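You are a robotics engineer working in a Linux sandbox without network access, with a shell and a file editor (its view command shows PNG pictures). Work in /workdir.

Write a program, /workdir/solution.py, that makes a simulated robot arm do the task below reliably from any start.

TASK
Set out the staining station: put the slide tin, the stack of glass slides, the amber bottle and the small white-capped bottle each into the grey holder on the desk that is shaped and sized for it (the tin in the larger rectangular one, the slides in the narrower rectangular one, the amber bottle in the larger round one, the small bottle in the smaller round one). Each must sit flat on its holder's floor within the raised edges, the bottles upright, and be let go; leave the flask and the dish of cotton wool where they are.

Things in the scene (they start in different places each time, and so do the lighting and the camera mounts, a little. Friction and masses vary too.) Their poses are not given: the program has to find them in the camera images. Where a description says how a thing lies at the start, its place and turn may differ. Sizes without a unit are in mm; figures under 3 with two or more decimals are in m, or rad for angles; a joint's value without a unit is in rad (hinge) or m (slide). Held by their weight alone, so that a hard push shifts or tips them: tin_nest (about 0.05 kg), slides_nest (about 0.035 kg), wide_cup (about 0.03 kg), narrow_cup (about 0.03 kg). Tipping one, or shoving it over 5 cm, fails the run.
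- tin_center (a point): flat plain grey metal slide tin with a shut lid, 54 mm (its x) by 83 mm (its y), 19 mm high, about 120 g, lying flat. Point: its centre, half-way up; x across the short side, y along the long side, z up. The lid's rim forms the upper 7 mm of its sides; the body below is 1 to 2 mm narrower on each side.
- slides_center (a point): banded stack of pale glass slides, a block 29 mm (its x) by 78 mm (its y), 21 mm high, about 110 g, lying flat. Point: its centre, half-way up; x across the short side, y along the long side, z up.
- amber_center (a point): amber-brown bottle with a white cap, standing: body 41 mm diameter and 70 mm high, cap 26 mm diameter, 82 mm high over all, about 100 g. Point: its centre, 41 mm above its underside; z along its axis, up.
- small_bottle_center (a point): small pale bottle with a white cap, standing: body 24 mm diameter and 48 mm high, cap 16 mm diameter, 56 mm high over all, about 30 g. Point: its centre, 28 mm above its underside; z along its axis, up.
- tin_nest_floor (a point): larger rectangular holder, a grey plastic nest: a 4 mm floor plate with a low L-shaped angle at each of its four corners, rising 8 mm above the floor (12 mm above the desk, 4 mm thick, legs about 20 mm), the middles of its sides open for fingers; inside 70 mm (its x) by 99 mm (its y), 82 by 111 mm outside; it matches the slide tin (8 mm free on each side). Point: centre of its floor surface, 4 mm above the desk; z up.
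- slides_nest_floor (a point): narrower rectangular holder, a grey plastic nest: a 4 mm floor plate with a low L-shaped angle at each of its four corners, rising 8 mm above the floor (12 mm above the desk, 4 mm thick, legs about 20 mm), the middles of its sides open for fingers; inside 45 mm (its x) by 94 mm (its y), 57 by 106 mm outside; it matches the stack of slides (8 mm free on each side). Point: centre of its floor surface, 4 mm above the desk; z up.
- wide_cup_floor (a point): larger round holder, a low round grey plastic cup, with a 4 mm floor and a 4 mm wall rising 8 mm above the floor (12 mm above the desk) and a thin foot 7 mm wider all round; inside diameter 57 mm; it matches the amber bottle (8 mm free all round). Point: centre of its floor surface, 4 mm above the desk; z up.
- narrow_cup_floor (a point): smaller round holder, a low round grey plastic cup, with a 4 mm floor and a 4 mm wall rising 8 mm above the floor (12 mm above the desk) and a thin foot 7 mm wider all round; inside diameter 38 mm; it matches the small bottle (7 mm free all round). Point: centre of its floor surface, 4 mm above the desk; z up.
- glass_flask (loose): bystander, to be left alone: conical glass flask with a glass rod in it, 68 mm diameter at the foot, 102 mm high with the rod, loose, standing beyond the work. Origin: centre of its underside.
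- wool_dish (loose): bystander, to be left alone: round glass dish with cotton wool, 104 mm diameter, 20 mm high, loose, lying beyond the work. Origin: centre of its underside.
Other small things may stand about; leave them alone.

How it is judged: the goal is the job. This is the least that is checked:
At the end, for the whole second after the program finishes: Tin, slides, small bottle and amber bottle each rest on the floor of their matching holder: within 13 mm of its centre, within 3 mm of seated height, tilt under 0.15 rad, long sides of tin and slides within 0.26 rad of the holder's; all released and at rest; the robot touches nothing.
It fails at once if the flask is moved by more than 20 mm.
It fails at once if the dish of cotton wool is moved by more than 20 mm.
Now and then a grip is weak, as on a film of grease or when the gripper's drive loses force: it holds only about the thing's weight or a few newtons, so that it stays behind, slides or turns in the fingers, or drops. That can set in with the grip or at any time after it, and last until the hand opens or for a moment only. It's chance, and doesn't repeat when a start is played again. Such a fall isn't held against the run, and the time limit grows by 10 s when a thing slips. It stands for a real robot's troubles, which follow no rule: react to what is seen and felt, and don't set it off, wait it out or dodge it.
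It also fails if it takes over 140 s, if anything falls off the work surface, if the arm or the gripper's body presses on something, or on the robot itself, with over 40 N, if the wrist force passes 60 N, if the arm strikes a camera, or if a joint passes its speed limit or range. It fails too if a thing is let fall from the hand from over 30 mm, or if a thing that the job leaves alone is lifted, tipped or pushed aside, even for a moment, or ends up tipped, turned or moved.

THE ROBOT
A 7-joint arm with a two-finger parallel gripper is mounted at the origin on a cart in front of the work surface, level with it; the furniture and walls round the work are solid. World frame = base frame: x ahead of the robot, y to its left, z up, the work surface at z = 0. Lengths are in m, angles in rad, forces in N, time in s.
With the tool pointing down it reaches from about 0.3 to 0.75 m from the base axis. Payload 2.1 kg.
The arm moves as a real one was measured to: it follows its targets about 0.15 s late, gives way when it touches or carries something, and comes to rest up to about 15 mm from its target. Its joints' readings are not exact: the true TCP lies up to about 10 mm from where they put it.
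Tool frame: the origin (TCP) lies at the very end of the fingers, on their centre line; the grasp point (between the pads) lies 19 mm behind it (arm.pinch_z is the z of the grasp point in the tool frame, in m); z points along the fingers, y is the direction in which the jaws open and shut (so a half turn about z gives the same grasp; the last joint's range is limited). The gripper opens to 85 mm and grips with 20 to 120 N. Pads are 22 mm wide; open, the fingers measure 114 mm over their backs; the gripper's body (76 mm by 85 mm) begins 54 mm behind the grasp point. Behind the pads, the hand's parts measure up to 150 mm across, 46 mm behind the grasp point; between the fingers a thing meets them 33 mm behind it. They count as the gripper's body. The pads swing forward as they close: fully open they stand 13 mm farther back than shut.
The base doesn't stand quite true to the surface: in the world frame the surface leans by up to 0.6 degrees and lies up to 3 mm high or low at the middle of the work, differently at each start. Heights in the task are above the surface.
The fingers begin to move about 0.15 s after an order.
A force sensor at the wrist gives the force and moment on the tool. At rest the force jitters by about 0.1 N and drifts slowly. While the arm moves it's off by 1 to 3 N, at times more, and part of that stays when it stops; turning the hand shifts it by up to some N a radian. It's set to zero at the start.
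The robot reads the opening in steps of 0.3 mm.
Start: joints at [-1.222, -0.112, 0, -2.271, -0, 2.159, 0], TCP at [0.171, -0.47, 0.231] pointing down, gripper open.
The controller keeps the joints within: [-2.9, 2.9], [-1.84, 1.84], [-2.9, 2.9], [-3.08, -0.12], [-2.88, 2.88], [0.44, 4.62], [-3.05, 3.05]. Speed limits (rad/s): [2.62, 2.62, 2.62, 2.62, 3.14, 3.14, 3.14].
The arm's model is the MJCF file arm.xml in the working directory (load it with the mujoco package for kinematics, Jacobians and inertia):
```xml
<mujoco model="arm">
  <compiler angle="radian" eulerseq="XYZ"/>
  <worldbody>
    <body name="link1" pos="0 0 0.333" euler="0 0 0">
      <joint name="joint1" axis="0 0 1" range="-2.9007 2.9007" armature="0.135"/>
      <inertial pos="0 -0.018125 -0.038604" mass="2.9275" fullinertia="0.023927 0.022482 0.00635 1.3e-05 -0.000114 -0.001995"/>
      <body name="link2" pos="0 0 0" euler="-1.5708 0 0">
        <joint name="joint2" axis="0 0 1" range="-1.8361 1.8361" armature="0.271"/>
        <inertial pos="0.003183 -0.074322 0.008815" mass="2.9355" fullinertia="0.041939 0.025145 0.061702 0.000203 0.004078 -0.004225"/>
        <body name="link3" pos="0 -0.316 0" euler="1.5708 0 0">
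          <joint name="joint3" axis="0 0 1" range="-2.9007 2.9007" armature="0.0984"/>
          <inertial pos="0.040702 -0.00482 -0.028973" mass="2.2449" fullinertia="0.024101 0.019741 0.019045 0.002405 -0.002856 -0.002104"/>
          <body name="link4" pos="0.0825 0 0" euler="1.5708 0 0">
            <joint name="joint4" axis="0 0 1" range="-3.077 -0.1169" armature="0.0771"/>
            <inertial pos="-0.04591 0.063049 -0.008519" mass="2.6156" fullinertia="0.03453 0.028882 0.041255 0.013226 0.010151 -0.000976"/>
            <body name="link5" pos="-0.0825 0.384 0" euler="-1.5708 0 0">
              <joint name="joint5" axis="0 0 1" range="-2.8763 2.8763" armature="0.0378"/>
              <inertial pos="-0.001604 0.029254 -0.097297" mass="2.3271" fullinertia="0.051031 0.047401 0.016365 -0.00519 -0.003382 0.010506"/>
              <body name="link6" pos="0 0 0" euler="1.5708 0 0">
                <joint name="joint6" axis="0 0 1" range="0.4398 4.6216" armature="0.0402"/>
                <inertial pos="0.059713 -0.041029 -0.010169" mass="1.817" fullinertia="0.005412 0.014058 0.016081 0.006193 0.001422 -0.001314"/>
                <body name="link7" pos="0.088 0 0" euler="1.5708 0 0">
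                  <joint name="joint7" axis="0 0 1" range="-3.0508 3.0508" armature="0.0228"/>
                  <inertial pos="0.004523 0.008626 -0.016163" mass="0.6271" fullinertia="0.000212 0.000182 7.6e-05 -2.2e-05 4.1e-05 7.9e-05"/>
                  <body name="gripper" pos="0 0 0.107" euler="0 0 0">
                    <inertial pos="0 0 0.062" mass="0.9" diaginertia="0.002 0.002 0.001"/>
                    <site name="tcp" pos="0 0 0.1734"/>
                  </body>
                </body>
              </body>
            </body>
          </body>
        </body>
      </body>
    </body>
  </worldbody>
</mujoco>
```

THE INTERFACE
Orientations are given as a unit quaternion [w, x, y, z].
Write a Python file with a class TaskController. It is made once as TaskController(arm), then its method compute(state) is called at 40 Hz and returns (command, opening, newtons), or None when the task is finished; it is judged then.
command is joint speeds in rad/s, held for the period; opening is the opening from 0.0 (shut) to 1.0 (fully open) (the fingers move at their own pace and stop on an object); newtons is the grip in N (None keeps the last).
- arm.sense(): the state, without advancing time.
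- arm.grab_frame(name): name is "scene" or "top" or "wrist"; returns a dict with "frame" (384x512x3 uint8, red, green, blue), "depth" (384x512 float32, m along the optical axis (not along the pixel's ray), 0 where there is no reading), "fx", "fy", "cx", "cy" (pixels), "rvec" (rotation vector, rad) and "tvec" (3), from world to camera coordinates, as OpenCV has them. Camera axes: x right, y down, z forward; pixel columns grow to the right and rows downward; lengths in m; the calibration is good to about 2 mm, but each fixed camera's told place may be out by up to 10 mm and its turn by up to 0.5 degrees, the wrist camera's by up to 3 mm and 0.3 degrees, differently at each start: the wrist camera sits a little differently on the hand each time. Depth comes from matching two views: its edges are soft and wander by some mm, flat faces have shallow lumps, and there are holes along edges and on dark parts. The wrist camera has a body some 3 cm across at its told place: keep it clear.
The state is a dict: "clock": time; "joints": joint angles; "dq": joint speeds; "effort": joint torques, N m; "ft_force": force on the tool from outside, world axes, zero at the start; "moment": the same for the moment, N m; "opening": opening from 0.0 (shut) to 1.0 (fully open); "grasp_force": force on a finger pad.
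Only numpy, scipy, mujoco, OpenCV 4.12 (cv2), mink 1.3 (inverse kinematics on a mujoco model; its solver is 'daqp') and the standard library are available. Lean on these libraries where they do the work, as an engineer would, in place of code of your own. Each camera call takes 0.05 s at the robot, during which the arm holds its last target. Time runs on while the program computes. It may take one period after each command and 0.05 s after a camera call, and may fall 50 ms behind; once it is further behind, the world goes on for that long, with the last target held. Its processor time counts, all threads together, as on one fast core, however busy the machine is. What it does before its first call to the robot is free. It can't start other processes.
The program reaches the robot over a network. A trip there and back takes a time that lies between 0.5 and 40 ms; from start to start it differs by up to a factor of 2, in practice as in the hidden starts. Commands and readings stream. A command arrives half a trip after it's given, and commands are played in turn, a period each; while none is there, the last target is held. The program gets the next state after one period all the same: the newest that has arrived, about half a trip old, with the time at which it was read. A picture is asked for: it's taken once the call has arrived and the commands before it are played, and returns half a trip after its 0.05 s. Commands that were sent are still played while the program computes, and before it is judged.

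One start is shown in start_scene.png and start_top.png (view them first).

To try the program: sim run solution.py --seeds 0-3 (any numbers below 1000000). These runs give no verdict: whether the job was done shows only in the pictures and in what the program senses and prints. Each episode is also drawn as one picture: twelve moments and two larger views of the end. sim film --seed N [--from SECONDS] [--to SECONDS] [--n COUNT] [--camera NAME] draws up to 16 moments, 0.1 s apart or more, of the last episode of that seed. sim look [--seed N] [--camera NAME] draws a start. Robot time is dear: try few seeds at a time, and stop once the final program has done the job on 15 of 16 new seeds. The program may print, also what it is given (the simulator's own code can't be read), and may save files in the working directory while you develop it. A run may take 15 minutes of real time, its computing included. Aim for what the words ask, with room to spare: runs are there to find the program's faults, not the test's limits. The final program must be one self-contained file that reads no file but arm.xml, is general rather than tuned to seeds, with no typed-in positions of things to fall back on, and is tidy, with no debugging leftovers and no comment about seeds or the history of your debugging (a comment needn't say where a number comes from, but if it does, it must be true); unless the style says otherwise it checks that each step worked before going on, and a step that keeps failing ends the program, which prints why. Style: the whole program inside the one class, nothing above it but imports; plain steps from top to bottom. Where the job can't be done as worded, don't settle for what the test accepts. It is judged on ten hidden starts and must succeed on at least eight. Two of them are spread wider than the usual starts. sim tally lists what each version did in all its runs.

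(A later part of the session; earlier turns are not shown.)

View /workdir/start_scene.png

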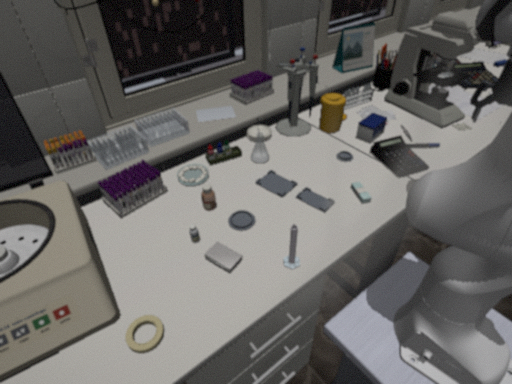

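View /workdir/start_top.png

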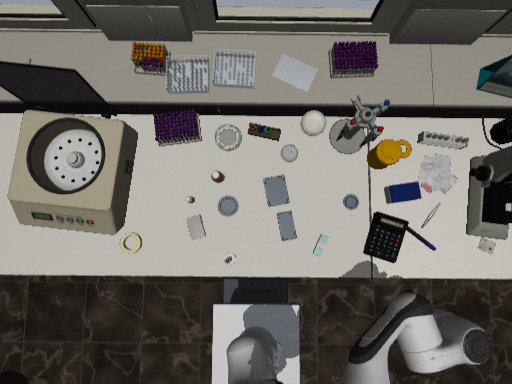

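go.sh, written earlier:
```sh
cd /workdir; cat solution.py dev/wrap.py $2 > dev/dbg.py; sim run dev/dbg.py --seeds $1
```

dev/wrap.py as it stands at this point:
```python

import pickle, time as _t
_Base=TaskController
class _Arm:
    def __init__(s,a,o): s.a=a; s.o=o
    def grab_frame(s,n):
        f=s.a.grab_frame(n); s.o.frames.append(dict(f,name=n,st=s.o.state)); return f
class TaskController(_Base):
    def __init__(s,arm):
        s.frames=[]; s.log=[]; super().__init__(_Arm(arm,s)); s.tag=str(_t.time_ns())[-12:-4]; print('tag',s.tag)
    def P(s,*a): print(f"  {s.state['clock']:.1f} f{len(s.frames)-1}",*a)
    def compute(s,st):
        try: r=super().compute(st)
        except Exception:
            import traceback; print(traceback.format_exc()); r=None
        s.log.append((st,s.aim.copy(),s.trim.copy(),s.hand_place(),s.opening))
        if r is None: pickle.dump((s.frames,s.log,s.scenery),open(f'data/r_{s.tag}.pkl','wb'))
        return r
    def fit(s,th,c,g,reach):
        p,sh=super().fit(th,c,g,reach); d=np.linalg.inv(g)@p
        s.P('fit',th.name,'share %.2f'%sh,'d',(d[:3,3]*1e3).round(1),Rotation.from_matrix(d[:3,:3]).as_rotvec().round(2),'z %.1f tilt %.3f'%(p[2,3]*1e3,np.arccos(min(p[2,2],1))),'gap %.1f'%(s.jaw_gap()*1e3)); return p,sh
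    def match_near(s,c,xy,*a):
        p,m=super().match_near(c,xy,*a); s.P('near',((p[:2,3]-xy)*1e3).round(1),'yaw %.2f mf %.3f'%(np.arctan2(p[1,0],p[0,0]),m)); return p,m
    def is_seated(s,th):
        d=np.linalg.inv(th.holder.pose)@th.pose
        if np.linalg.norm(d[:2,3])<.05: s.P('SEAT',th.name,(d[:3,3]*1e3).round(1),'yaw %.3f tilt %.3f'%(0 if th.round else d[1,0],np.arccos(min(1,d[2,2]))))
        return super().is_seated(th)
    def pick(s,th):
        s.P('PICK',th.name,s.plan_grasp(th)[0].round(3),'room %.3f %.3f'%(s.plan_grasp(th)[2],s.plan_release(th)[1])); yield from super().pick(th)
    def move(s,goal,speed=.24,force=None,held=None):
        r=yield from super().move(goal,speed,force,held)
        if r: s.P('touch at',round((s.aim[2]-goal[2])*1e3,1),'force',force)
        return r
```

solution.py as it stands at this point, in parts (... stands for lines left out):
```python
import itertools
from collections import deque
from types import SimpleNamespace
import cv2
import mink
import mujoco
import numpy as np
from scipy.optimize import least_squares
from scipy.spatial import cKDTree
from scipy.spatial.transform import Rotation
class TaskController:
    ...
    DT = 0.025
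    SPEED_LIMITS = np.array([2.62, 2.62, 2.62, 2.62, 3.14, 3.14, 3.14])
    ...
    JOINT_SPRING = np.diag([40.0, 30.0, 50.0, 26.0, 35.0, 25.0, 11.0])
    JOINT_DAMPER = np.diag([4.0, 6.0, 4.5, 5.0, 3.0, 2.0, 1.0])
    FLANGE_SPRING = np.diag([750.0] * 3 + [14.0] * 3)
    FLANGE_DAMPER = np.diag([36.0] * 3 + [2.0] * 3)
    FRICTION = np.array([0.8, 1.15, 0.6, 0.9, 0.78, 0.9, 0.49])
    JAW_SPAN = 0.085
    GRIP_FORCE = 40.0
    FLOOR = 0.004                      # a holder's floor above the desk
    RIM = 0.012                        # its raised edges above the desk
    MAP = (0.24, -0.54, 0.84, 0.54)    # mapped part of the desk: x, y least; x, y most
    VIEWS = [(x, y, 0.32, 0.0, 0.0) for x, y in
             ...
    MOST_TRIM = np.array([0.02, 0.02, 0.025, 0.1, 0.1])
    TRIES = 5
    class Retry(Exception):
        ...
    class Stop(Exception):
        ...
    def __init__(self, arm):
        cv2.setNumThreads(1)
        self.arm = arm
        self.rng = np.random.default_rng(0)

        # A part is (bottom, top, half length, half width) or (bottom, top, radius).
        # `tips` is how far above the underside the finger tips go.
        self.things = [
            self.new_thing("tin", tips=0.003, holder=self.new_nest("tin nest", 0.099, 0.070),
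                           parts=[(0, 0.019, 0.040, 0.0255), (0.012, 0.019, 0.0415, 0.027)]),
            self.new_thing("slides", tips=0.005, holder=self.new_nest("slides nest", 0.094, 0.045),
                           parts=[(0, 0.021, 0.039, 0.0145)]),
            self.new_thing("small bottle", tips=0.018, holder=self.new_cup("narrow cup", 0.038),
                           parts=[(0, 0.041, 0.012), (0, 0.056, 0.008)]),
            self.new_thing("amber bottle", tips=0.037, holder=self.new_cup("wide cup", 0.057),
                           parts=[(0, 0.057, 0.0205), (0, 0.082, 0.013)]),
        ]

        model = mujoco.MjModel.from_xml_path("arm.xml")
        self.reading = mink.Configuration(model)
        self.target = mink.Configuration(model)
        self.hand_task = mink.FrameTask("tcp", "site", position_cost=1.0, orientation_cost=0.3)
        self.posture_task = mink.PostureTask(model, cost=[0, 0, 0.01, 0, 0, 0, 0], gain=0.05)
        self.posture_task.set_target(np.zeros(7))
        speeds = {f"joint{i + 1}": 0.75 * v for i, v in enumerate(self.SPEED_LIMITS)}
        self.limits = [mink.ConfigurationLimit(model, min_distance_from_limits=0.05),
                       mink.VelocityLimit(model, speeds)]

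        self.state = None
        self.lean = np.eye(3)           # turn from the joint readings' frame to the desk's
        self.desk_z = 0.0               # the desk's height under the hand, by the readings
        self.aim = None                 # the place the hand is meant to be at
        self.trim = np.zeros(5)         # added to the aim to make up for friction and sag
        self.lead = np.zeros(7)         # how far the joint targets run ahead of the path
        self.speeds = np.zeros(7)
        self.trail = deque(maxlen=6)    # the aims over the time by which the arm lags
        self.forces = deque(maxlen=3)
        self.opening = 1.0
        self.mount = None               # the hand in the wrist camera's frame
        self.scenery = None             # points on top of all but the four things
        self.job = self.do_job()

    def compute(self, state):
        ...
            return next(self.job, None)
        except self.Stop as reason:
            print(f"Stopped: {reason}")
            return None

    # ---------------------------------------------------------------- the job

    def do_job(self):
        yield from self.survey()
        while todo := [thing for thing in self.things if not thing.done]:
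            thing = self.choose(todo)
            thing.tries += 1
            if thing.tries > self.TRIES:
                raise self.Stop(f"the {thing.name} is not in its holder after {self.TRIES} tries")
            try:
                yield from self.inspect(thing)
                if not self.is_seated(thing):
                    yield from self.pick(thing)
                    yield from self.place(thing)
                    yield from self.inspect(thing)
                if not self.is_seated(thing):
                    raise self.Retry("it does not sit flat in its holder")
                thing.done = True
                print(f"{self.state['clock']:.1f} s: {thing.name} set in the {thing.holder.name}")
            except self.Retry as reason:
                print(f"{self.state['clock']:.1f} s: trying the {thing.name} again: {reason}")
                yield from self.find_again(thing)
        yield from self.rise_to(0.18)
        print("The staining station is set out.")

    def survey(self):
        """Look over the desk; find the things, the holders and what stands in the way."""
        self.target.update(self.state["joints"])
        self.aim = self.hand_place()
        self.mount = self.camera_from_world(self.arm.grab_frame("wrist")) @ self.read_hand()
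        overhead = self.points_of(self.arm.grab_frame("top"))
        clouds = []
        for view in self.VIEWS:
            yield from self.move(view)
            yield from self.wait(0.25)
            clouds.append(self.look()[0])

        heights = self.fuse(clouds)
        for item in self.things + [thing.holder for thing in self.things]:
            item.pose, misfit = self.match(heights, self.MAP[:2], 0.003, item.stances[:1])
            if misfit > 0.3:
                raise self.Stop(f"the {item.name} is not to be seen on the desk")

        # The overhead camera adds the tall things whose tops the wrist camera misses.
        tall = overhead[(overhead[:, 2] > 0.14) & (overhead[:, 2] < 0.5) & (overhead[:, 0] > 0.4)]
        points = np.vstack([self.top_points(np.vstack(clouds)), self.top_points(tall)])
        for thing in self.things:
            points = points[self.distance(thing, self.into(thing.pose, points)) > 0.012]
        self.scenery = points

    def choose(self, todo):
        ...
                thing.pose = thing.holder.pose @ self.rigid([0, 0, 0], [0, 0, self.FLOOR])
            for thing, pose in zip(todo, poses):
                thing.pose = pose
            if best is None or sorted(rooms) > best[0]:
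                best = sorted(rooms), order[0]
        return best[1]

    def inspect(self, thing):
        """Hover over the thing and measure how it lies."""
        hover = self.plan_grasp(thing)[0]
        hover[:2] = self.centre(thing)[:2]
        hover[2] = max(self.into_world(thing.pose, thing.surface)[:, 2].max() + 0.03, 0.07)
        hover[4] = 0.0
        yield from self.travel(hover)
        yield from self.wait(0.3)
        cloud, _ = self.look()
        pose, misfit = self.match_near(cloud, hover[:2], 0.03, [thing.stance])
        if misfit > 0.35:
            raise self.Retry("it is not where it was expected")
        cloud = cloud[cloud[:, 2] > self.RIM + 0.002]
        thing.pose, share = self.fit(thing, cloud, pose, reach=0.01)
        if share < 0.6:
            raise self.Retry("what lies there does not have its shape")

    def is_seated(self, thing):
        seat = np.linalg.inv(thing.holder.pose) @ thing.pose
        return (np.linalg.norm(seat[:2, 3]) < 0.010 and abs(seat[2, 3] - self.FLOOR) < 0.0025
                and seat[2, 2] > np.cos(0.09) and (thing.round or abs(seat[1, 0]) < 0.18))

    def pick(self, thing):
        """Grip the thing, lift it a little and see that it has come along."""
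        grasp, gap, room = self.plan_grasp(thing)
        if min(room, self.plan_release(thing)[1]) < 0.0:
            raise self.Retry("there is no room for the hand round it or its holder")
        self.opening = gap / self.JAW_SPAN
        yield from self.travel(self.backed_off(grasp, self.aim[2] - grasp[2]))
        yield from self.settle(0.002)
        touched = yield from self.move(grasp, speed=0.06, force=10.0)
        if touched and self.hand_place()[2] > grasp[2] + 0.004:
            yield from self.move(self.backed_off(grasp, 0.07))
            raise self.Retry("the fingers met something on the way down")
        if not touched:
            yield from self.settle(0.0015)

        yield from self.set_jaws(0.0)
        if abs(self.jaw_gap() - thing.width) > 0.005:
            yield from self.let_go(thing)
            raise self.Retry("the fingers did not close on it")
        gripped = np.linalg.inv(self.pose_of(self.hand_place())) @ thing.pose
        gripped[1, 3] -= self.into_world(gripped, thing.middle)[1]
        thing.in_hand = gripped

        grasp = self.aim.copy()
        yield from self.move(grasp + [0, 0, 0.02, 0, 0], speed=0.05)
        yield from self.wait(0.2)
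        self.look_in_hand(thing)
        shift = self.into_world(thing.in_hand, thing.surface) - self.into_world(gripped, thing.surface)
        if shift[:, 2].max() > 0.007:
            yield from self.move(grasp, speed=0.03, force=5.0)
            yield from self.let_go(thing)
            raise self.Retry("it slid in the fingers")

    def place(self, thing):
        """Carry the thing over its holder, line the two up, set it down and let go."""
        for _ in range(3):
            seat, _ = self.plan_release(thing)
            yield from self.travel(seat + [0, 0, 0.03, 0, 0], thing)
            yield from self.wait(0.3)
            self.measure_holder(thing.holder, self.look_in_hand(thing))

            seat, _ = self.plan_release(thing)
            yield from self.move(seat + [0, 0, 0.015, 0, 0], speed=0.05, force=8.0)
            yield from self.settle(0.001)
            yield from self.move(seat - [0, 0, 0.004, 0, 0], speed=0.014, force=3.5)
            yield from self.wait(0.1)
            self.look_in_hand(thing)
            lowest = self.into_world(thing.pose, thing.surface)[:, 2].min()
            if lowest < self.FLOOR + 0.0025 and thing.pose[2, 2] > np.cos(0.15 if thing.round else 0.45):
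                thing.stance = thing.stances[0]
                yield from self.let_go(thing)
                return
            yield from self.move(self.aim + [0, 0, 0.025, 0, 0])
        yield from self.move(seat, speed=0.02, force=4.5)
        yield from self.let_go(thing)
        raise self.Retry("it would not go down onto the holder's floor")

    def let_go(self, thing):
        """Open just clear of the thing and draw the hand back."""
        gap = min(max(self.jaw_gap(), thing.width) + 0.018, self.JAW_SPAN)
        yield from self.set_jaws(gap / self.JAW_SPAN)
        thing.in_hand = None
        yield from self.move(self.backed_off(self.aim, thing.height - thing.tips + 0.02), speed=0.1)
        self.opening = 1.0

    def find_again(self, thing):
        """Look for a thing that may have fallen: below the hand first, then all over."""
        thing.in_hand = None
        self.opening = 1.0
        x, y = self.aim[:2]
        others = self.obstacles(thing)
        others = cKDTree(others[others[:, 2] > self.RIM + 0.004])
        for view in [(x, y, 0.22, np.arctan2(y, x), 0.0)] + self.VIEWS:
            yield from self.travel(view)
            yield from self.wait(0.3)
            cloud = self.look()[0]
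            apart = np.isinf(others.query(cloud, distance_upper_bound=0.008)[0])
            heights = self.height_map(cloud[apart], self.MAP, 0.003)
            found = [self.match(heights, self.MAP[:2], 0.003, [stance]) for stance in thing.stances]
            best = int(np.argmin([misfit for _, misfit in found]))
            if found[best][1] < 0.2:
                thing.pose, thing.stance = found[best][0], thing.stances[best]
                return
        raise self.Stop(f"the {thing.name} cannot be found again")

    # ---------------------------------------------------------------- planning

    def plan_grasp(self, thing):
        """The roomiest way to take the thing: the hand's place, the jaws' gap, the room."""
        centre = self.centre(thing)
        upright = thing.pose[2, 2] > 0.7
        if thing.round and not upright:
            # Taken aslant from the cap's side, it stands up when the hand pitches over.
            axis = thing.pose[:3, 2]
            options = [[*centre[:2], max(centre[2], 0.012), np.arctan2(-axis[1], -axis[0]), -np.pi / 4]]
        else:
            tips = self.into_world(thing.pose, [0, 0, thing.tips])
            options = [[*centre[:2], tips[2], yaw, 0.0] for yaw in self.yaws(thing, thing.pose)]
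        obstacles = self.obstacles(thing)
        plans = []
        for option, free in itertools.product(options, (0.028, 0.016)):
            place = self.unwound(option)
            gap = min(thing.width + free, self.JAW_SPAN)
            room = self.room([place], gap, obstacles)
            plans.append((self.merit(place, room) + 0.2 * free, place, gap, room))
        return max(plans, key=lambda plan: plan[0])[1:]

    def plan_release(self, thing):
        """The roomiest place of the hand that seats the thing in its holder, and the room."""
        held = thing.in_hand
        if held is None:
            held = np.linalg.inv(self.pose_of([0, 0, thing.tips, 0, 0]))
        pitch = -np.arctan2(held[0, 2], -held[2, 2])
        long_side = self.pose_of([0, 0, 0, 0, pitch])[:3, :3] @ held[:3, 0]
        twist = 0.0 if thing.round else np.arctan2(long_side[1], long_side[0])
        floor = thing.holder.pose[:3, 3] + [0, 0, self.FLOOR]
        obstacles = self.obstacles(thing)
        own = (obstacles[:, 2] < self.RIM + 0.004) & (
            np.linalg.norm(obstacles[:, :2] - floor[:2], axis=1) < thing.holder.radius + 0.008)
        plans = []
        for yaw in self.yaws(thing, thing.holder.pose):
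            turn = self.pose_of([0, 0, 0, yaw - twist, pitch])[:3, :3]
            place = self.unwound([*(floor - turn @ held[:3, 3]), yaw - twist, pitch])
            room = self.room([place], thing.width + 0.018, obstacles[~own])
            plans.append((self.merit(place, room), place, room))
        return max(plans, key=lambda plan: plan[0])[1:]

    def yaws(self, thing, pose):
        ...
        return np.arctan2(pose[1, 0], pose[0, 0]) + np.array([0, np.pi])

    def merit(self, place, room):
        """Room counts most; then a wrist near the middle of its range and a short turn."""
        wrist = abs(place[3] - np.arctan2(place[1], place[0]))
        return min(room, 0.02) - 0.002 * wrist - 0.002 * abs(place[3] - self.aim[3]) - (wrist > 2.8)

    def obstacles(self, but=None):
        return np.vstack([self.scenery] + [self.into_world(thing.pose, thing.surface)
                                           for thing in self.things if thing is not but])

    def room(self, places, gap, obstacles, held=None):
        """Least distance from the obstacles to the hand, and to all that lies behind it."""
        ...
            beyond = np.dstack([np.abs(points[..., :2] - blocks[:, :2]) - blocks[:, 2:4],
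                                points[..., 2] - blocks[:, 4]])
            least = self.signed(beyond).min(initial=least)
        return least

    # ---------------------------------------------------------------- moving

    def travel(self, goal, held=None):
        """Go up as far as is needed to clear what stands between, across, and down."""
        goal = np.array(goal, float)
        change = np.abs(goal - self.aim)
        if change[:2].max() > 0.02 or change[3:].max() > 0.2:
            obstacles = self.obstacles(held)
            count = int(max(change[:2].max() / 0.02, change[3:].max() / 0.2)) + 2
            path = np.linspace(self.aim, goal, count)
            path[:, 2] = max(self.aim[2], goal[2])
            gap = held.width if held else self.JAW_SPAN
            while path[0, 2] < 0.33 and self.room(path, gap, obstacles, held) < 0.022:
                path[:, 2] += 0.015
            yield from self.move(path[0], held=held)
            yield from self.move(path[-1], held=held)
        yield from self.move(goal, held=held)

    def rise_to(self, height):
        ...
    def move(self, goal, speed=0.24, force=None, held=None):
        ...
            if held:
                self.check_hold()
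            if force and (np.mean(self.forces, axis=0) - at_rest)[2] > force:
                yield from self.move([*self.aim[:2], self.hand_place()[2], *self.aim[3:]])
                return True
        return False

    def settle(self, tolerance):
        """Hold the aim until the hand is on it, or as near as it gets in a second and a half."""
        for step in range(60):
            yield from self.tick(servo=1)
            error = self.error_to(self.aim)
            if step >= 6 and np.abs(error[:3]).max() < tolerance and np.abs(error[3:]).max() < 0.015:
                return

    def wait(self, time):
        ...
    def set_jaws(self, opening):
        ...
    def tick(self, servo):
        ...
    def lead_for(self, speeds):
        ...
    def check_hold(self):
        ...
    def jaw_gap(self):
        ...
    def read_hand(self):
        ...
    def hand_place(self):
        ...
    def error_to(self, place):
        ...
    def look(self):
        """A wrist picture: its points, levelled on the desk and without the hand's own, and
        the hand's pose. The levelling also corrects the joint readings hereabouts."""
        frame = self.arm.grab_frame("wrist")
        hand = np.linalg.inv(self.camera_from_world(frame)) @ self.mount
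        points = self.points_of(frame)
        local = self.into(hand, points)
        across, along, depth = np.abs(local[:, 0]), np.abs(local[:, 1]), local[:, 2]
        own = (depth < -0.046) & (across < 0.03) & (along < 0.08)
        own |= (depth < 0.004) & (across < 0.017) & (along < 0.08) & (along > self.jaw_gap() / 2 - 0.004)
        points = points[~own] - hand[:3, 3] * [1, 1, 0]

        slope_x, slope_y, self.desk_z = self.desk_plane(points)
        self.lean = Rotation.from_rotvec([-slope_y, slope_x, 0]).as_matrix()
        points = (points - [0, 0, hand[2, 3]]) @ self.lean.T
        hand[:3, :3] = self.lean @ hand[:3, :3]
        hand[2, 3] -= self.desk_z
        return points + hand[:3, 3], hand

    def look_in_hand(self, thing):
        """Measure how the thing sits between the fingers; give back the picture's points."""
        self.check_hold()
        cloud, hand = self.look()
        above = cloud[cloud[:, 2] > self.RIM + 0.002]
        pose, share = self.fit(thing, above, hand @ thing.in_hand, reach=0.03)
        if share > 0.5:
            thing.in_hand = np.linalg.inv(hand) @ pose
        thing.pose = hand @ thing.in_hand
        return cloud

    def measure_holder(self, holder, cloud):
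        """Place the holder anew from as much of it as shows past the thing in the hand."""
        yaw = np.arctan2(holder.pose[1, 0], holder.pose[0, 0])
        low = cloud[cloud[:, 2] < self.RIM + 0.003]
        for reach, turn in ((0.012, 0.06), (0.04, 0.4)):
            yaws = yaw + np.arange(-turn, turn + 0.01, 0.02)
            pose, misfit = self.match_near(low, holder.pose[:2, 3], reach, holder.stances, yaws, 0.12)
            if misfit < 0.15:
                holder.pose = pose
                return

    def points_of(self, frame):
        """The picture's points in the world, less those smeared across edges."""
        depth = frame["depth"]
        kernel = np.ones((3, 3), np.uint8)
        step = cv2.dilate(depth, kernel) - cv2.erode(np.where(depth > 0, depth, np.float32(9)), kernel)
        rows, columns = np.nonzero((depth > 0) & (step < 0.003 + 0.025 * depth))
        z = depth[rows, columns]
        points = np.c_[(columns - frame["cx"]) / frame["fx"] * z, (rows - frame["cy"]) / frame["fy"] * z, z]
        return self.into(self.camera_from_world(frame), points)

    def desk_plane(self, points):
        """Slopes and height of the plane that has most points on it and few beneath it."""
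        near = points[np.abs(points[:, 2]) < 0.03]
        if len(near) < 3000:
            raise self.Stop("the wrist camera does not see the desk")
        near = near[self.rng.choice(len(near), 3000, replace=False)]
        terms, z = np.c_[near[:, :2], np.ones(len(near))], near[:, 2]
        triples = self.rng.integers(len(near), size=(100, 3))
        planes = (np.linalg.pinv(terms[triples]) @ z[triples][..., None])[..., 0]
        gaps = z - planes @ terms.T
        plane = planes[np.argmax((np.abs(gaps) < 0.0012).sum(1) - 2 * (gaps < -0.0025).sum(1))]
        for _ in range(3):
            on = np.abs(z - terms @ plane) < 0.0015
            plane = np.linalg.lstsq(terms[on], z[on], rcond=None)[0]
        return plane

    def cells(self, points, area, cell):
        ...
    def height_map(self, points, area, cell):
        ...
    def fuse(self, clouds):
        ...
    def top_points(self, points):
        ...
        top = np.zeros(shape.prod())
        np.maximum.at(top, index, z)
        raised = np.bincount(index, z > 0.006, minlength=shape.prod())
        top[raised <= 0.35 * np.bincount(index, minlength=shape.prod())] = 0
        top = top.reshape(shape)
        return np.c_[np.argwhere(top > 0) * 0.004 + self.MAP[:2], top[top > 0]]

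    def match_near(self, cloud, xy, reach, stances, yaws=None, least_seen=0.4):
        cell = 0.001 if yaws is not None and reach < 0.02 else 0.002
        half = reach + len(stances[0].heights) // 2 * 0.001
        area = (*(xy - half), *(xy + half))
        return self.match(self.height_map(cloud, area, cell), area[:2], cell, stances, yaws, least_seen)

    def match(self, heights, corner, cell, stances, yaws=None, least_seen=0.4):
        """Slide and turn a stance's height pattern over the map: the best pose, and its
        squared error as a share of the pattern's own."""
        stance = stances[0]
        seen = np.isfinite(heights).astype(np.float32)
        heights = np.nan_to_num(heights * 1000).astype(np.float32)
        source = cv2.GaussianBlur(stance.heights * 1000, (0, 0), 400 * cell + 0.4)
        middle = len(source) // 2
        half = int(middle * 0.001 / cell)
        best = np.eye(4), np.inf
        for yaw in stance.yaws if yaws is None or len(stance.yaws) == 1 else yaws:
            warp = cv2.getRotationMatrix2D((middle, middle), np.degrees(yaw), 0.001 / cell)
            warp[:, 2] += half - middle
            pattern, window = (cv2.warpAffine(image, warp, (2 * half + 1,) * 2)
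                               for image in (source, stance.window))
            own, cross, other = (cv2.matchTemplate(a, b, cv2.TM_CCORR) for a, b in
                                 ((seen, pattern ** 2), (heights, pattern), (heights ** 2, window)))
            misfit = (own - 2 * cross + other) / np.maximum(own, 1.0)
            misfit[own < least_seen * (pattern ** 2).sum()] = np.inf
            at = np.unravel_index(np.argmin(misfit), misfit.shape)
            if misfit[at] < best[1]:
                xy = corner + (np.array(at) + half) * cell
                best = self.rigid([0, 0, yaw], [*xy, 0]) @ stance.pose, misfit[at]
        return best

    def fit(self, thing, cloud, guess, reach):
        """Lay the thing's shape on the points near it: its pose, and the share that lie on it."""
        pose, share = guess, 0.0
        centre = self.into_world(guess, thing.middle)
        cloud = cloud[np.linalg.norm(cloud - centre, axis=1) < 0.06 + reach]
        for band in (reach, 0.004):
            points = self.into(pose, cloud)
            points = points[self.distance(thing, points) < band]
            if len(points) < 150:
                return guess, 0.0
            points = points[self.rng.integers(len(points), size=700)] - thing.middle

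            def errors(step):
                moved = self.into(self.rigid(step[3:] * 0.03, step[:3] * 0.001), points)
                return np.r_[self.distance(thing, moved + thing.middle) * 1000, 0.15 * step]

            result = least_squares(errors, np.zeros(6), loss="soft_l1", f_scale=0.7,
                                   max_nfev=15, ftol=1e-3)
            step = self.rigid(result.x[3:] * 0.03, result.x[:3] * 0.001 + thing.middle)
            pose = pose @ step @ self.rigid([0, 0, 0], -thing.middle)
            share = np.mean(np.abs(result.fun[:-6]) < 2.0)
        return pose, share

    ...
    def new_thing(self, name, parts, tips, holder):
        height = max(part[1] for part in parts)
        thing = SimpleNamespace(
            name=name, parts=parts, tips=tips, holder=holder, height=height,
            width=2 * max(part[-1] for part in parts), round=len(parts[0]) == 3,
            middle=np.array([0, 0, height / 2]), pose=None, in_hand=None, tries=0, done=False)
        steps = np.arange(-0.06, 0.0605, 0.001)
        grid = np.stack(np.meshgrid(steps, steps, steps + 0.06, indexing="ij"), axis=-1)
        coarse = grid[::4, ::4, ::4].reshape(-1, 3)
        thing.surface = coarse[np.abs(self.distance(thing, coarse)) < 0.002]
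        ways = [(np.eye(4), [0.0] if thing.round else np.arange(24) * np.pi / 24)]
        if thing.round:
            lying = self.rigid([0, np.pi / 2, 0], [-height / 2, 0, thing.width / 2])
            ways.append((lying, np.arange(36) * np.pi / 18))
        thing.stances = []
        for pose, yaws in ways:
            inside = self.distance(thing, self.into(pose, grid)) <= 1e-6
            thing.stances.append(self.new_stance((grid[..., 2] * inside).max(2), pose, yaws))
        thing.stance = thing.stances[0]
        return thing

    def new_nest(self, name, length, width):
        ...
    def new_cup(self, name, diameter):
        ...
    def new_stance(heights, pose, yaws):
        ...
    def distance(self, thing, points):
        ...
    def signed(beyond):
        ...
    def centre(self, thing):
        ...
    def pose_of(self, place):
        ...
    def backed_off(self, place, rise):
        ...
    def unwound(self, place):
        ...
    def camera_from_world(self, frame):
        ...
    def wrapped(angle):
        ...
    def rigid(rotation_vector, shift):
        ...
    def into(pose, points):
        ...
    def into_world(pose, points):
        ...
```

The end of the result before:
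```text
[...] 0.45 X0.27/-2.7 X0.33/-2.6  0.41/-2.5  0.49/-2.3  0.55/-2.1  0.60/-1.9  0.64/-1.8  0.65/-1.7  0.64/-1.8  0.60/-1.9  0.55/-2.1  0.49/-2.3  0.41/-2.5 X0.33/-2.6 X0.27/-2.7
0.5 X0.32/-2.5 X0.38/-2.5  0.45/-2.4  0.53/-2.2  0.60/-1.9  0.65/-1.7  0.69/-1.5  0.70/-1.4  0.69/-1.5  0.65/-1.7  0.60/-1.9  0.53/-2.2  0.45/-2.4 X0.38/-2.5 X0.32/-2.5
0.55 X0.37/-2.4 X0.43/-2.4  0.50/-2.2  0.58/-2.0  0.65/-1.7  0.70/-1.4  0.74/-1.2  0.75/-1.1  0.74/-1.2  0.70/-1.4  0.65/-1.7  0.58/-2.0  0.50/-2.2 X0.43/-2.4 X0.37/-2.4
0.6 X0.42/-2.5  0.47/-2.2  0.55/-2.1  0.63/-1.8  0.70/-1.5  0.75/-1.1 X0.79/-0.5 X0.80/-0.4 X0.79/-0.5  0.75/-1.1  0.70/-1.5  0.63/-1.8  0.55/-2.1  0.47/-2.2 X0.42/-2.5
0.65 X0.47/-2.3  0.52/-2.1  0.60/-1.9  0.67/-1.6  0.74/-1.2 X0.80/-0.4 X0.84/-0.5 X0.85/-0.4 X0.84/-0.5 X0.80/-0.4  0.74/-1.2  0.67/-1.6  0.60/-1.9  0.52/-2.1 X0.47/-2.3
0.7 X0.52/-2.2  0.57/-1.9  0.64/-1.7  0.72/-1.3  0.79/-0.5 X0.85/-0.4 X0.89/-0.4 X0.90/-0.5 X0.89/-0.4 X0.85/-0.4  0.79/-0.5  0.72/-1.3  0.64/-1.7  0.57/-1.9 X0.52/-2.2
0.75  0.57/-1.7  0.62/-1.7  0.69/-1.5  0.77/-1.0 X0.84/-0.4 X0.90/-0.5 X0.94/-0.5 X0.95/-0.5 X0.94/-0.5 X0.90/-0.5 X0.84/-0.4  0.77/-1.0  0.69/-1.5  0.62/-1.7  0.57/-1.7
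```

```bash
cd /workdir; python - <<'E'
s=open('solution.py').read()
def R(a,b):
    global s
    assert s.count(a)==1,(s.count(a),a); s=s.replace(a,b)
def B(a,b,new):
    global s
    i=s.index(a);j=s.index(b,i);s=s[:i]+new+s[j:]
R('tips=0.003, holder','tips=0.001, holder');R('tips=0.005, holder','tips=0.003, holder');R("TRIES = 5","TRIES = 6")
B('    def do_job','    def survey','''    def do_job(self):
        yield from self.survey()
        while todo := [thing for thing in self.things if not thing.done]:
            thing = self.choose(todo)
            thing.tries += 1
            if thing.tries > self.TRIES:
                raise self.Stop(f"{thing.name} not in its holder after {self.TRIES} tries")
            try:
                yield from self.put_in_holder(thing)
                thing.done = True
                print(f"{self.state['clock']:.1f} s: {thing.name} seen seated in its holder")
            except self.Retry as reason:
                print(f"{self.state['clock']:.1f} s: {thing.name} to be tried again: {reason}")
                yield from self.find_again(thing)
        yield from self.move([*self.aim[:2], max(self.aim[2], 0.16), *self.aim[3:]])
        yield from self.wait(0.3)
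        print("The staining station is set out.")

    def put_in_holder(self, thing):
        yield from self.inspect(thing)
        # A toppled bottle is stood up first; it may have to be turned before that.
        for _ in range(2):
            if self.is_toppled(thing):
                yield from self.pick(thing)
                yield from self.set_aside(thing)
                yield from self.inspect(thing)
        if self.is_toppled(thing):
            raise self.Retry("it still lies on its side")
        if not self.is_seated(thing):
            yield from self.pick(thing)
            yield from self.place(thing)
            yield from self.inspect(thing)
        if not self.is_seated(thing):
            raise self.Retry("it does not sit flat in its holder")

''')
R('''        overhead = self.points_of(self.arm.grab_frame("top"))
''','''        overhead, sound = self.points_of(self.arm.grab_frame("top"))
''')
B('        tall = overhead[','        for thing in self.things:','''        x, z = overhead[..., 0], overhead[..., 2]
        tall = overhead[sound & (x > 0.4) & (z > 0.14) & (z < 0.5)]
        points = np.vstack([self.top_points(self.without_specks(np.vstack(clouds))),
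                            self.top_points(tall)])
''')
B('    def inspect','    def is_seated','''    def inspect(self, thing):
        """Hover over the thing and measure how it lies."""
        hover, gap, _ = self.plan_grasp(thing)
        top = self.into_world(thing.pose, thing.surface)[:, 2].max()
        hover[[0, 1, 2, 4]] = *self.centre(thing)[:2], max(top + 0.03, 0.07), 0.0
        while hover[2] < 0.2 and self.room([hover], gap, self.obstacles()) < 0.008:
            hover[2] += 0.01
        yield from self.travel(hover, gap)
        yield from self.wait(0.25)
        cloud, _ = self.look()
        stance = thing.stances[int(self.is_toppled(thing))]
        pose, misfit = self.match_near(cloud, hover[:2], 0.03, stance)
        if misfit > 0.35:
            raise self.Retry("it is not where it was expected")
        pose, share = self.fit(thing, cloud, pose, reach=0.01)
        if share < 0.7:
            raise self.Retry("what lies there does not have its shape")
        thing.pose = pose

    def is_toppled(self, thing):
        return thing.round and thing.pose[2, 2] < 0.7

''')
R('''        self.opening = gap / self.JAW_SPAN
        yield from self.travel(self.backed_off(grasp, self.aim[2] - grasp[2]))
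''','''        yield from self.travel(self.backed_off(grasp, self.aim[2] - grasp[2]), gap)
''')
R('''        yield from self.move(grasp + [0, 0, 0.02, 0, 0], speed=0.05)
''','''        yield from self.move(grasp + [0, 0, 0.02, 0, 0], speed=0.05, held=thing)
''')
B('    def place(','    # ---------------------------------------------------------------- planning','''    def place(self, thing):
        """Carry the thing over its holder, line the two up, set it down and let go."""
        for _ in range(2):
            seat, _ = self.plan_release(thing)
            yield from self.travel(seat + [0, 0, 0.03, 0, 0], held=thing)
            yield from self.wait(0.25)
            self.measure_holder(thing.holder, self.look_in_hand(thing))
            seat, _ = self.plan_release(thing)
            lowest = yield from self.set_down(thing, seat)
            if lowest < self.FLOOR + 0.0025 and thing.pose[2, 2] > np.cos(0.15 if thing.round else 0.45):
                break
        yield from self.let_go(thing)

    def set_aside(self, thing):
        """Put a toppled bottle on a free spot: standing if it is held aslant, else turned."""
        spot = self.plan_spot(thing)
        yield from self.travel(spot + [0, 0, 0.03, 0, 0], held=thing)
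        yield from self.wait(0.25)
        self.look_in_hand(thing)
        yield from self.set_down(thing, self.resting_on_desk(thing, spot))
        yield from self.let_go(thing)

    def set_down(self, thing, seat):
        """Lower the thing until it touches; tell how high its lowest point is seen to be."""
        touched = yield from self.move(seat + [0, 0, 0.015, 0, 0], speed=0.05, force=8.0, held=thing)
        if not touched:
            yield from self.settle(0.001)
            yield from self.move(seat - [0, 0, 0.004, 0, 0], speed=0.014, force=3.5, held=thing)
        yield from self.wait(0.1)
        self.look_in_hand(thing)
        return self.into_world(thing.pose, thing.surface)[:, 2].min()

    def let_go(self, thing):
        """Open just clear of the thing and draw the hand back."""
        gap = min(max(self.jaw_gap(), thing.width) + 0.018, self.JAW_SPAN)
        yield from self.set_jaws(gap / self.JAW_SPAN)
        thing.in_hand = None
        top = self.into_world(thing.pose, thing.surface)[:, 2].max()
        yield from self.move(self.backed_off(self.aim, max(top + 0.025 - self.aim[2], 0.02)), speed=0.1)

    def find_again(self, thing):
        """Look for a thing that may have fallen: below the hand first, then all over.
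        Whatever it may have knocked is checked again afterwards."""
        thing.in_hand = None
        x, y = self.aim[:2]
        others = self.obstacles(thing)
        others = cKDTree(others[others[:, 2] > self.RIM + 0.004])
        for view in [(x, y, 0.22, np.arctan2(y, x), 0.0)] + self.VIEWS:
            yield from self.travel(view, self.JAW_SPAN)
            yield from self.wait(0.4)
            cloud, _ = self.look()
            cloud = cloud[np.isinf(others.query(cloud, distance_upper_bound=0.008)[0])]
            heights = self.height_map(cloud, self.MAP, 0.003)
            pose, misfit = min((self.match(heights, self.MAP[:2], 0.003, stance, least_seen=0.6)
                                for stance in thing.stances), key=lambda found: found[1])
            if misfit < 0.3:
                pose, share = self.fit(thing, cloud, pose, reach=0.01)
                if share > 0.75:
                    break
        else:
            raise self.Stop(f"{thing.name} not found again, or it lies in a way the hand cannot use")
        thing.pose = pose
        for other in self.things:
            if np.linalg.norm(other.pose[:2, 3] - [(x, y), pose[:2, 3]], axis=1).min() < 0.1:
                other.done = False

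''')
B('    def plan_grasp','    def plan_release','''    def plan_grasp(self, thing):
        """The roomiest way to take the thing: the hand's place, the jaws' gap, the room."""
        x, y, z = self.centre(thing)
        if self.is_toppled(thing):
            # Taken aslant from the cap's side, a bottle stands up when the hand pitches over.
            yaw = np.arctan2(-thing.pose[1, 2], -thing.pose[0, 2])
            aslant = self.backed_off(np.array([x, y, z, yaw, -np.pi / 4]), np.clip(0.0105 - z, -0.006, 0))
            options = [aslant] + [[x, y, z - 0.009, yaw + turn, 0.0] for turn in (0, np.pi)]
        else:
            z = self.into_world(thing.pose, [0, 0, thing.tips])[2]
            options = [[x, y, z, yaw, 0.0] for yaw in self.yaws(thing, thing.pose)]
        obstacles = self.obstacles(thing)
        plans = []
        for option, free in itertools.product(options, (0.028, 0.016)):
            place = self.unwound(option)
            gap = min(thing.width + free, self.JAW_SPAN)
            room = self.room([place], gap, obstacles)
            stands_it_up = place[4] != 0 and room > 0.005
            plans.append((self.merit(place, room) + 0.2 * free + 0.1 * stands_it_up, place, gap, room))
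        return max(plans, key=lambda plan: plan[0])[1:]

''')
R("        pitch = -np.arctan2(held[0, 2], -held[2, 2])\n","        pitch = self.righting_pitch(held)\n")
B('    def yaws','    def obstacles','''    def plan_spot(self, thing):
        """A place on bare desk for a toppled bottle, the hand turned across the arm's heading,
        which is the way that it can lean anywhere."""
        aslant = abs(self.aim[4]) > 0.3
        obstacles = self.obstacles(thing)
        holders = [other.holder for other in self.things]
        plans = []
        for x, y, side in itertools.product(np.arange(0.40, 0.62, 0.03), np.arange(-0.3, 0.31, 0.03), (-1, 1)):
            if any(np.linalg.norm(h.pose[:2, 3] - [x, y]) < h.radius + 0.03 for h in holders):
                continue
            yaw = np.arctan2(y, x) + side * np.pi / 2
            place = self.resting_on_desk(thing, [x, y, 0.0, yaw, np.pi / 4 * aslant])
            room = self.room([place], thing.width + 0.028, obstacles, thing)
            if not aslant:
                next_grasp = [x, y, 0.012, yaw + np.pi * (thing.in_hand[0, 2] > 0), -np.pi / 4]
                room = min(room, self.room([np.array(next_grasp)], thing.width + 0.028, obstacles))
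            way = np.linalg.norm(place[:2] - self.aim[:2]) + 0.05 * abs(yaw - self.aim[3])
            plans.append((min(room, 0.025) - 0.03 * way, place))
        return max(plans, key=lambda plan: plan[0])[1]

    def resting_on_desk(self, thing, place):
        """The place, at the height at which the held thing touches; upright if held aslant."""
        pitch = self.righting_pitch(thing.in_hand) if place[4] else 0.0
        place = np.array([*place[:2], 0.0, place[3], pitch])
        place[2] = -self.into_world(self.pose_of(place) @ thing.in_hand, thing.surface)[:, 2].min()
        return place

    @staticmethod
    def righting_pitch(in_hand):
        return -np.arctan2(in_hand[0, 2], -in_hand[2, 2])

    def yaws(self, thing, pose):
        if thing.round:
            return np.arange(24) * np.pi / 12
        return np.arctan2(pose[1, 0], pose[0, 0]) + np.array([0, np.pi])

    def merit(self, place, room):
        """Reach counts most; then room; then a wrist near its middle and a short turn."""
        wrist = place[3] - np.arctan2(place[1], place[0])
        outward, sideways = 0.28 * np.sin(place[4]) * np.array([np.cos(wrist), np.sin(wrist)])
        reach = np.hypot(np.hypot(*place[:2]) + outward, sideways)
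        reachable = abs(wrist) < 2.5 and (abs(place[4]) < 0.3 or (outward > -0.07 and 0.34 < reach < 0.74))
        return reachable + min(room, 0.02) - 0.002 * (abs(wrist) + abs(place[3] - self.aim[3]))

''')
B('    def travel','    def settle','''    def travel(self, goal, gap=None, held=None):
        """Go up as far as needed to clear what stands between, across, and down to the goal,
        arriving with the jaws at `gap` or with the `held` thing."""
        goal = np.array(goal, float)
        change = np.abs(goal - self.aim)
        widening = gap is not None and gap > self.jaw_gap() + 0.015
        height, bow = max(self.aim[2], goal[2]), np.zeros(5)
        if change[:2].max() > 0.02 or change[3:].max() > 0.2 or widening:
            width = held.width if held else max(gap, self.jaw_gap())
            height, bow = self.plan_route(goal, width, held)
        speed = 0.18 if held else 0.26
        yield from self.move([*self.aim[:2], height, *self.aim[3:]], speed, held=held)
        if gap is not None:
            self.opening = gap / self.JAW_SPAN
        yield from self.move([*goal[:2], height, *goal[3:]], speed, held=held, bow=bow)
        yield from self.move(goal, speed, held=held)

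    def plan_route(self, goal, gap, held):
        """The lowest clear way across: its height, and how far it bows to one side.
        A held thing goes round tall things where it can, so that a fall would be short."""
        obstacles = self.obstacles(held)
        change = goal - self.aim
        count = int(max(np.abs(change[:2]).max() / 0.015, np.abs(change[3:]).max() / 0.15)) + 2
        shares = np.linspace(0, 1, count)[:, None]
        aside = np.array([-change[1], change[0], 0, 0, 0])
        for height in np.arange(max(self.aim[2], goal[2]), 0.34, 0.015):
            for bend in (0, 0.12, -0.12, 0.25, -0.25) if held else (0,):
                path = self.aim + change * shares + bend * aside * 4 * shares * (1 - shares)
                path[:, 2] = height
                inside = path[:, 0].min() > 0.35 and np.hypot(*path[:, :2].T).max() < 0.72
                if (inside or not bend) and self.room(path, gap, obstacles, held) > 0.022:
                    return height, bend * aside
        return 0.34, np.zeros(5)

    def move(self, goal, speed=0.26, force=None, held=None, bow=0.0):
        """Go smoothly to the goal; tell whether an upward push of `force` ended the move."""
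        start, change = self.aim.copy(), np.array(goal) - self.aim
        length = np.linalg.norm(change[:3]) + np.linalg.norm(bow)
        swing = np.arctan2(goal[1], goal[0]) - np.arctan2(start[1], start[0])
        turn = max(abs(change[3] - swing), 1.3 * abs(swing), 1.6 * abs(change[4]))
        time = max(length / speed, 2.4 * np.sqrt(length), turn / 1.0, 0.7 * np.sqrt(turn))
        count = int(np.ceil(time / self.DT))
        at_rest = np.mean(self.forces, axis=0)
        for step in range(1, count + 1 + (self.trail.maxlen if force else 0)):
            share = min(step / max(count, 1), 1.0)
            share = share ** 3 * (10 - 15 * share + 6 * share ** 2)
            self.aim = start + change * share + bow * 4 * share * (1 - share)
            yield from self.tick(servo=[1, 1, force is None, 1, 1])
            if held:
                self.check_hold()
            if force and (np.mean(self.forces, axis=0) - at_rest)[2] > force:
                yield from self.move([*self.aim[:2], self.hand_place()[2], *self.aim[3:]])
                return True
        return False

''')
B('        points = self.points_of(frame)\n','        slope_x','''        points, sound = self.points_of(frame)
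        local = self.into(hand, points)
        across, along, depth = np.abs(local[..., 0]), np.abs(local[..., 1]), local[..., 2]
        linkage = (depth < -0.046) & (across < 0.03)
        fingers = (depth < 0.0) & (across < 0.017) & (along > self.jaw_gap() / 2 - 0.002)
        own = (linkage | fingers) & (along < 0.08) & (frame["depth"] > 0)
        own = cv2.dilate(own.astype(np.uint8), np.ones((9, 9), np.uint8)) > 0
        points = points[sound & ~own] - hand[:3, 3] * [1, 1, 0]

''')
R('''        above = cloud[cloud[:, 2] > self.RIM + 0.002]
        pose, share = self.fit(thing, above,''','''        pose, share = self.fit(thing, cloud,''')
R('''        cloud = cloud[np.linalg.norm(cloud - centre, axis=1) < 0.06 + reach]
''','''        cloud = cloud[cloud[:, 2] > self.RIM + 0.002]
        cloud = cloud[np.linalg.norm(cloud - centre, axis=1) < 0.06 + reach]
''')
R("if len(points) < 150:","if len(points) < 60:")
B('''        """The picture's points in the world, less''','    def desk_plane','''        """Each pixel's point in the world, and whether it is sound: not a hole or an edge's smear."""
        z = frame["depth"]
        kernel = np.ones((3, 3), np.uint8)
        step = cv2.dilate(z, kernel) - cv2.erode(np.where(z > 0, z, np.float32(9)), kernel)
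        rows, columns = np.indices(z.shape)
        points = np.dstack([(columns - frame["cx"]) / frame["fx"] * z,
                            (rows - frame["cy"]) / frame["fy"] * z, z])
        return self.into(self.camera_from_world(frame), points), (z > 0) & (step < 0.003 + 0.025 * z)

    @staticmethod
    def without_specks(points):
        """The points, less those above the desk that have hardly any neighbours."""
        raised = points[:, 2] > 0.006
        fifth = cKDTree(points[raised]).query(points[raised], k=[5], distance_upper_bound=0.005)[0]
        return np.vstack([points[~raised], points[raised][np.isfinite(fifth[:, 0])]])

''')
R("item.stances[:1])","item.stances[0])")
R("reach, holder.stances, yaws","reach, holder.stances[0], yaws")
R("def match_near(self, cloud, xy, reach, stances,","def match_near(self, cloud, xy, reach, stance,")
R("len(stances[0].heights)","len(stance.heights)")
R("area[:2], cell, stances, yaws","area[:2], cell, stance, yaws")
R("def match(self, heights, corner, cell, stances,","def match(self, heights, corner, cell, stance,")
R("        stance = stances[0]\n","")
R("        thing.stance = thing.stances[0]\n","")
R('''        thing.surface = coarse[np.abs(self.distance(thing, coarse)) < 0.002]
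''','''        near = coarse[np.abs(self.distance(thing, coarse)) < 0.002]
        slope = np.stack([self.distance(thing, near + step) - self.distance(thing, near - step)
                          for step in np.eye(3) * 1e-5], axis=1) / 2e-5
        thing.surface = near - slope * self.distance(thing, near)[:, None]
''')
open('solution.py','w').write(s)
w=open('dev/wrap.py').read()
w=w.replace("force=None,held=None):","force=None,**k):").replace("speed,force,held)","speed,force,**k)").replace("speed=.24","speed=.26")
w+='''    def plan_route(s,g,gap,held):
        r=super().plan_route(g,gap,held)
        if held: s.P('route',round(r[0],3),r[1][:2].round(2))
        return r
'''
open('dev/wrap.py','w').write(w)
E
cat > dev/topple.py <<'E'
    def do_job(s):
        s.once=False; yield from super().do_job()
    def choose(s,todo):
        r=[t for t in todo if t.round]
        if not r: raise s.Stop('test over')
        return r[0]
    def place(s,th):
        if getattr(th,'was',0): yield from super().place(th); return
        th.was=1; a=s.aim.copy(); rng=np.random.default_rng()
        s.aim[4]=0; sp=s.plan_spot(th); sp[3]=np.arctan2(sp[1],sp[0])+rng.uniform(-1.6,1.6); sp[4]=0; sp=s.resting_on_desk(th,sp)
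        yield from s.travel(sp+[0,0,.03,0,0],held=th)
        sp[4]=.7; sp[2]=0; sp[2]=-s.into_world(s.pose_of(sp)@th.in_hand,th.surface)[:,2].min()+.004
        yield from s.move(sp); yield from s.wait(.3); yield from s.set_jaws(.9); yield from s.move(s.backed_off(s.aim,.06)); raise s.Retry('TOPPLED ON PURPOSE')
E
bash dev/go.sh 1,4 dev/topple.py
```

```text
seed 1: ran (94.37 s, 2.11 s of it while the program computed)
  peaks (forces smoothed over 0.04 s; joint_speed as a share of its limit): {'wrist_N': 3.53, 'joint_speed': 0.78}
  printed:
    tag 38289839
      12.0 f8 near [-2.  4.] yaw 0.00 mf 0.013
      12.0 f8 fit small bottle share 0.98 d [-1.5 -0.6  0.2] [-0.02  0.05  0.  ] z 0.2 tilt 0.049 gap 51.9
      12.0 f8 PICK small bottle [ 0.439 -0.071  0.018  0.     0.   ] room 0.072 0.071
      15.1 f9 fit small bottle share 0.98 d [-0.2 -1.1 -0.4] [0. 0. 0.] z 21.0 tilt 0.050 gap 21.4
      15.1 f9 route 0.049 [-0. -0.]
    20.4 s: small bottle to be tried again: TOPPLED ON PURPOSE
      23.0 f10 fit small bottle share 0.99 d [ 0.5 -2.3  2.6] [-0.    0.01  0.  ] z 11.5 tilt 1.586 gap 84.9
      26.1 f11 near [ 0. 36.] yaw -1.57 mf 0.027
      26.1 f11 fit small bottle share 0.99 d [ 0.4 -0.7  2.9] [0.   0.02 0.  ] z 11.6 tilt 1.586 gap 51.9
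      26.1 f11 PICK small bottle [ 0.435 -0.078  0.01   1.567 -0.785] room 0.031 0.050
      30.8 f12 fit small bottle share 0.97 d [-1.1 -1.4 -7.1] [-0.08  0.1   0.  ] z 36.4 tilt 1.686 gap 19.0
    33.1 s: small bottle to be tried again: it slid in the fingers
      36.3 f13 fit small bottle share 0.99 d [ 0.5 -1.7  2.9] [-0.08  0.01  0.  ] z 11.5 tilt 1.585 gap 84.9
      39.5 f14 near [ 0. 36.] yaw -1.57 mf 0.053
      39.5 f14 fit small bottle share 0.99 d [ 0.5 -2.9  2.8] [-0.07  0.02 -0.  ] z 11.5 tilt 1.586 gap 51.9
      39.5 f14 PICK small bottle [ 0.444 -0.069  0.01   1.646 -0.785] room 0.016 0.050
      44.1 f15 fit small bottle share 0.98 d [ 1.5  1.9 -6.1] [ 0.01  0.05 -0.  ] z 35.2 tilt 1.642 gap 19.3
    46.4 s: small bottle to be tried again: it slid in the fingers
      49.7 f16 fit small bottle share 1.00 d [0.5 0.  2.9] [0.06 0.01 0.  ] z 11.5 tilt 1.584 gap 84.9
      52.9 f17 near [-6.9 35.6] yaw -1.40 mf 0.024
      52.9 f17 fit small bottle share 0.99 d [0.5 1.8 2.8] [0.07 0.01 0.  ] z 11.5 tilt 1.584 gap 51.9
      52.9 f17 PICK small bottle [ 0.45  -0.06   0.01   1.672 -0.785] room 0.015 0.050
    60.6 s: small bottle to be tried again: the fingers did not close on it
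      64.0 f18 fit small bottle share 1.00 d [0.4 1.  0.5] [0.11 0.02 0.  ] z 11.6 tilt 1.589 gap 84.9
      67.1 f19 near [-2. 36.] yaw -1.57 mf 0.047
      67.1 f19 fit small bottle share 0.99 d [ 0.5 -1.8  3.3] [-0.1   0.01 -0.  ] z 11.5 tilt 1.585 gap 51.9
      67.1 f19 PICK small bottle [ 0.456 -0.055  0.01   1.668 -0.785] room 0.015 0.050
    75.0 s: small bottle to be tried again: the fingers did not close on it
      78.3 f20 fit small bottle share 0.99 d [0.3 0.3 2.8] [-0.01  0.02  0.  ] z 11.7 tilt 1.592 gap 84.9
      81.5 f21 near [-6.9 35.6] yaw -1.40 mf 0.019
      81.5 f21 fit small bottle share 1.00 d [0.3 0.  3.9] [-0.    0.02  0.  ] z 11.7 tilt 1.595 gap 51.9
      81.5 f21 PICK small bottle [ 0.459 -0.055  0.01   1.748 -0.785] room 0.015 0.050
    89.5 s: small bottle to be tried again: the fingers did not close on it
      92.8 f22 fit small bottle share 1.00 d [0.4 0.2 2.8] [-0.    0.02 -0.  ] z 11.6 tilt 1.592 gap 84.9
    Stopped: small bottle not in its holder after 6 tries
seed 4: stopped at 17.91 s: the force at the wrist passed 60 N (17.91 s, 1.07 s of it while the program computed)
  peaks (forces smoothed over 0.04 s; joint_speed as a share of its limit): {'wrist_N': 66.17, 'joint_speed': 0.75}
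  printed:
    tag 38312330
      12.0 f8 near [0. 6.] yaw 0.00 mf 0.017
      12.0 f8 fit small bottle share 0.99 d [-0.1 -0.4  0.3] [-0.04 -0.    0.  ] z 0.3 tilt 0.043 gap 51.9
      12.0 f8 PICK small bottle [ 0.693 -0.077  0.018 -0.     0.   ] room 0.025 0.048
      15.2 f9 fit small bottle share 0.98 d [ 0.1  1.1 -0.2] [ 0.01 -0.01  0.  ] z 19.0 tilt 0.016 gap 21.7
      15.2 f9 route 0.05 [-0. -0.]
seed 1 drawn, picture: /workdir/pics/film_15_1.png
seed 4 drawn, picture: /workdir/pics/film_15_4.png
2 run
```

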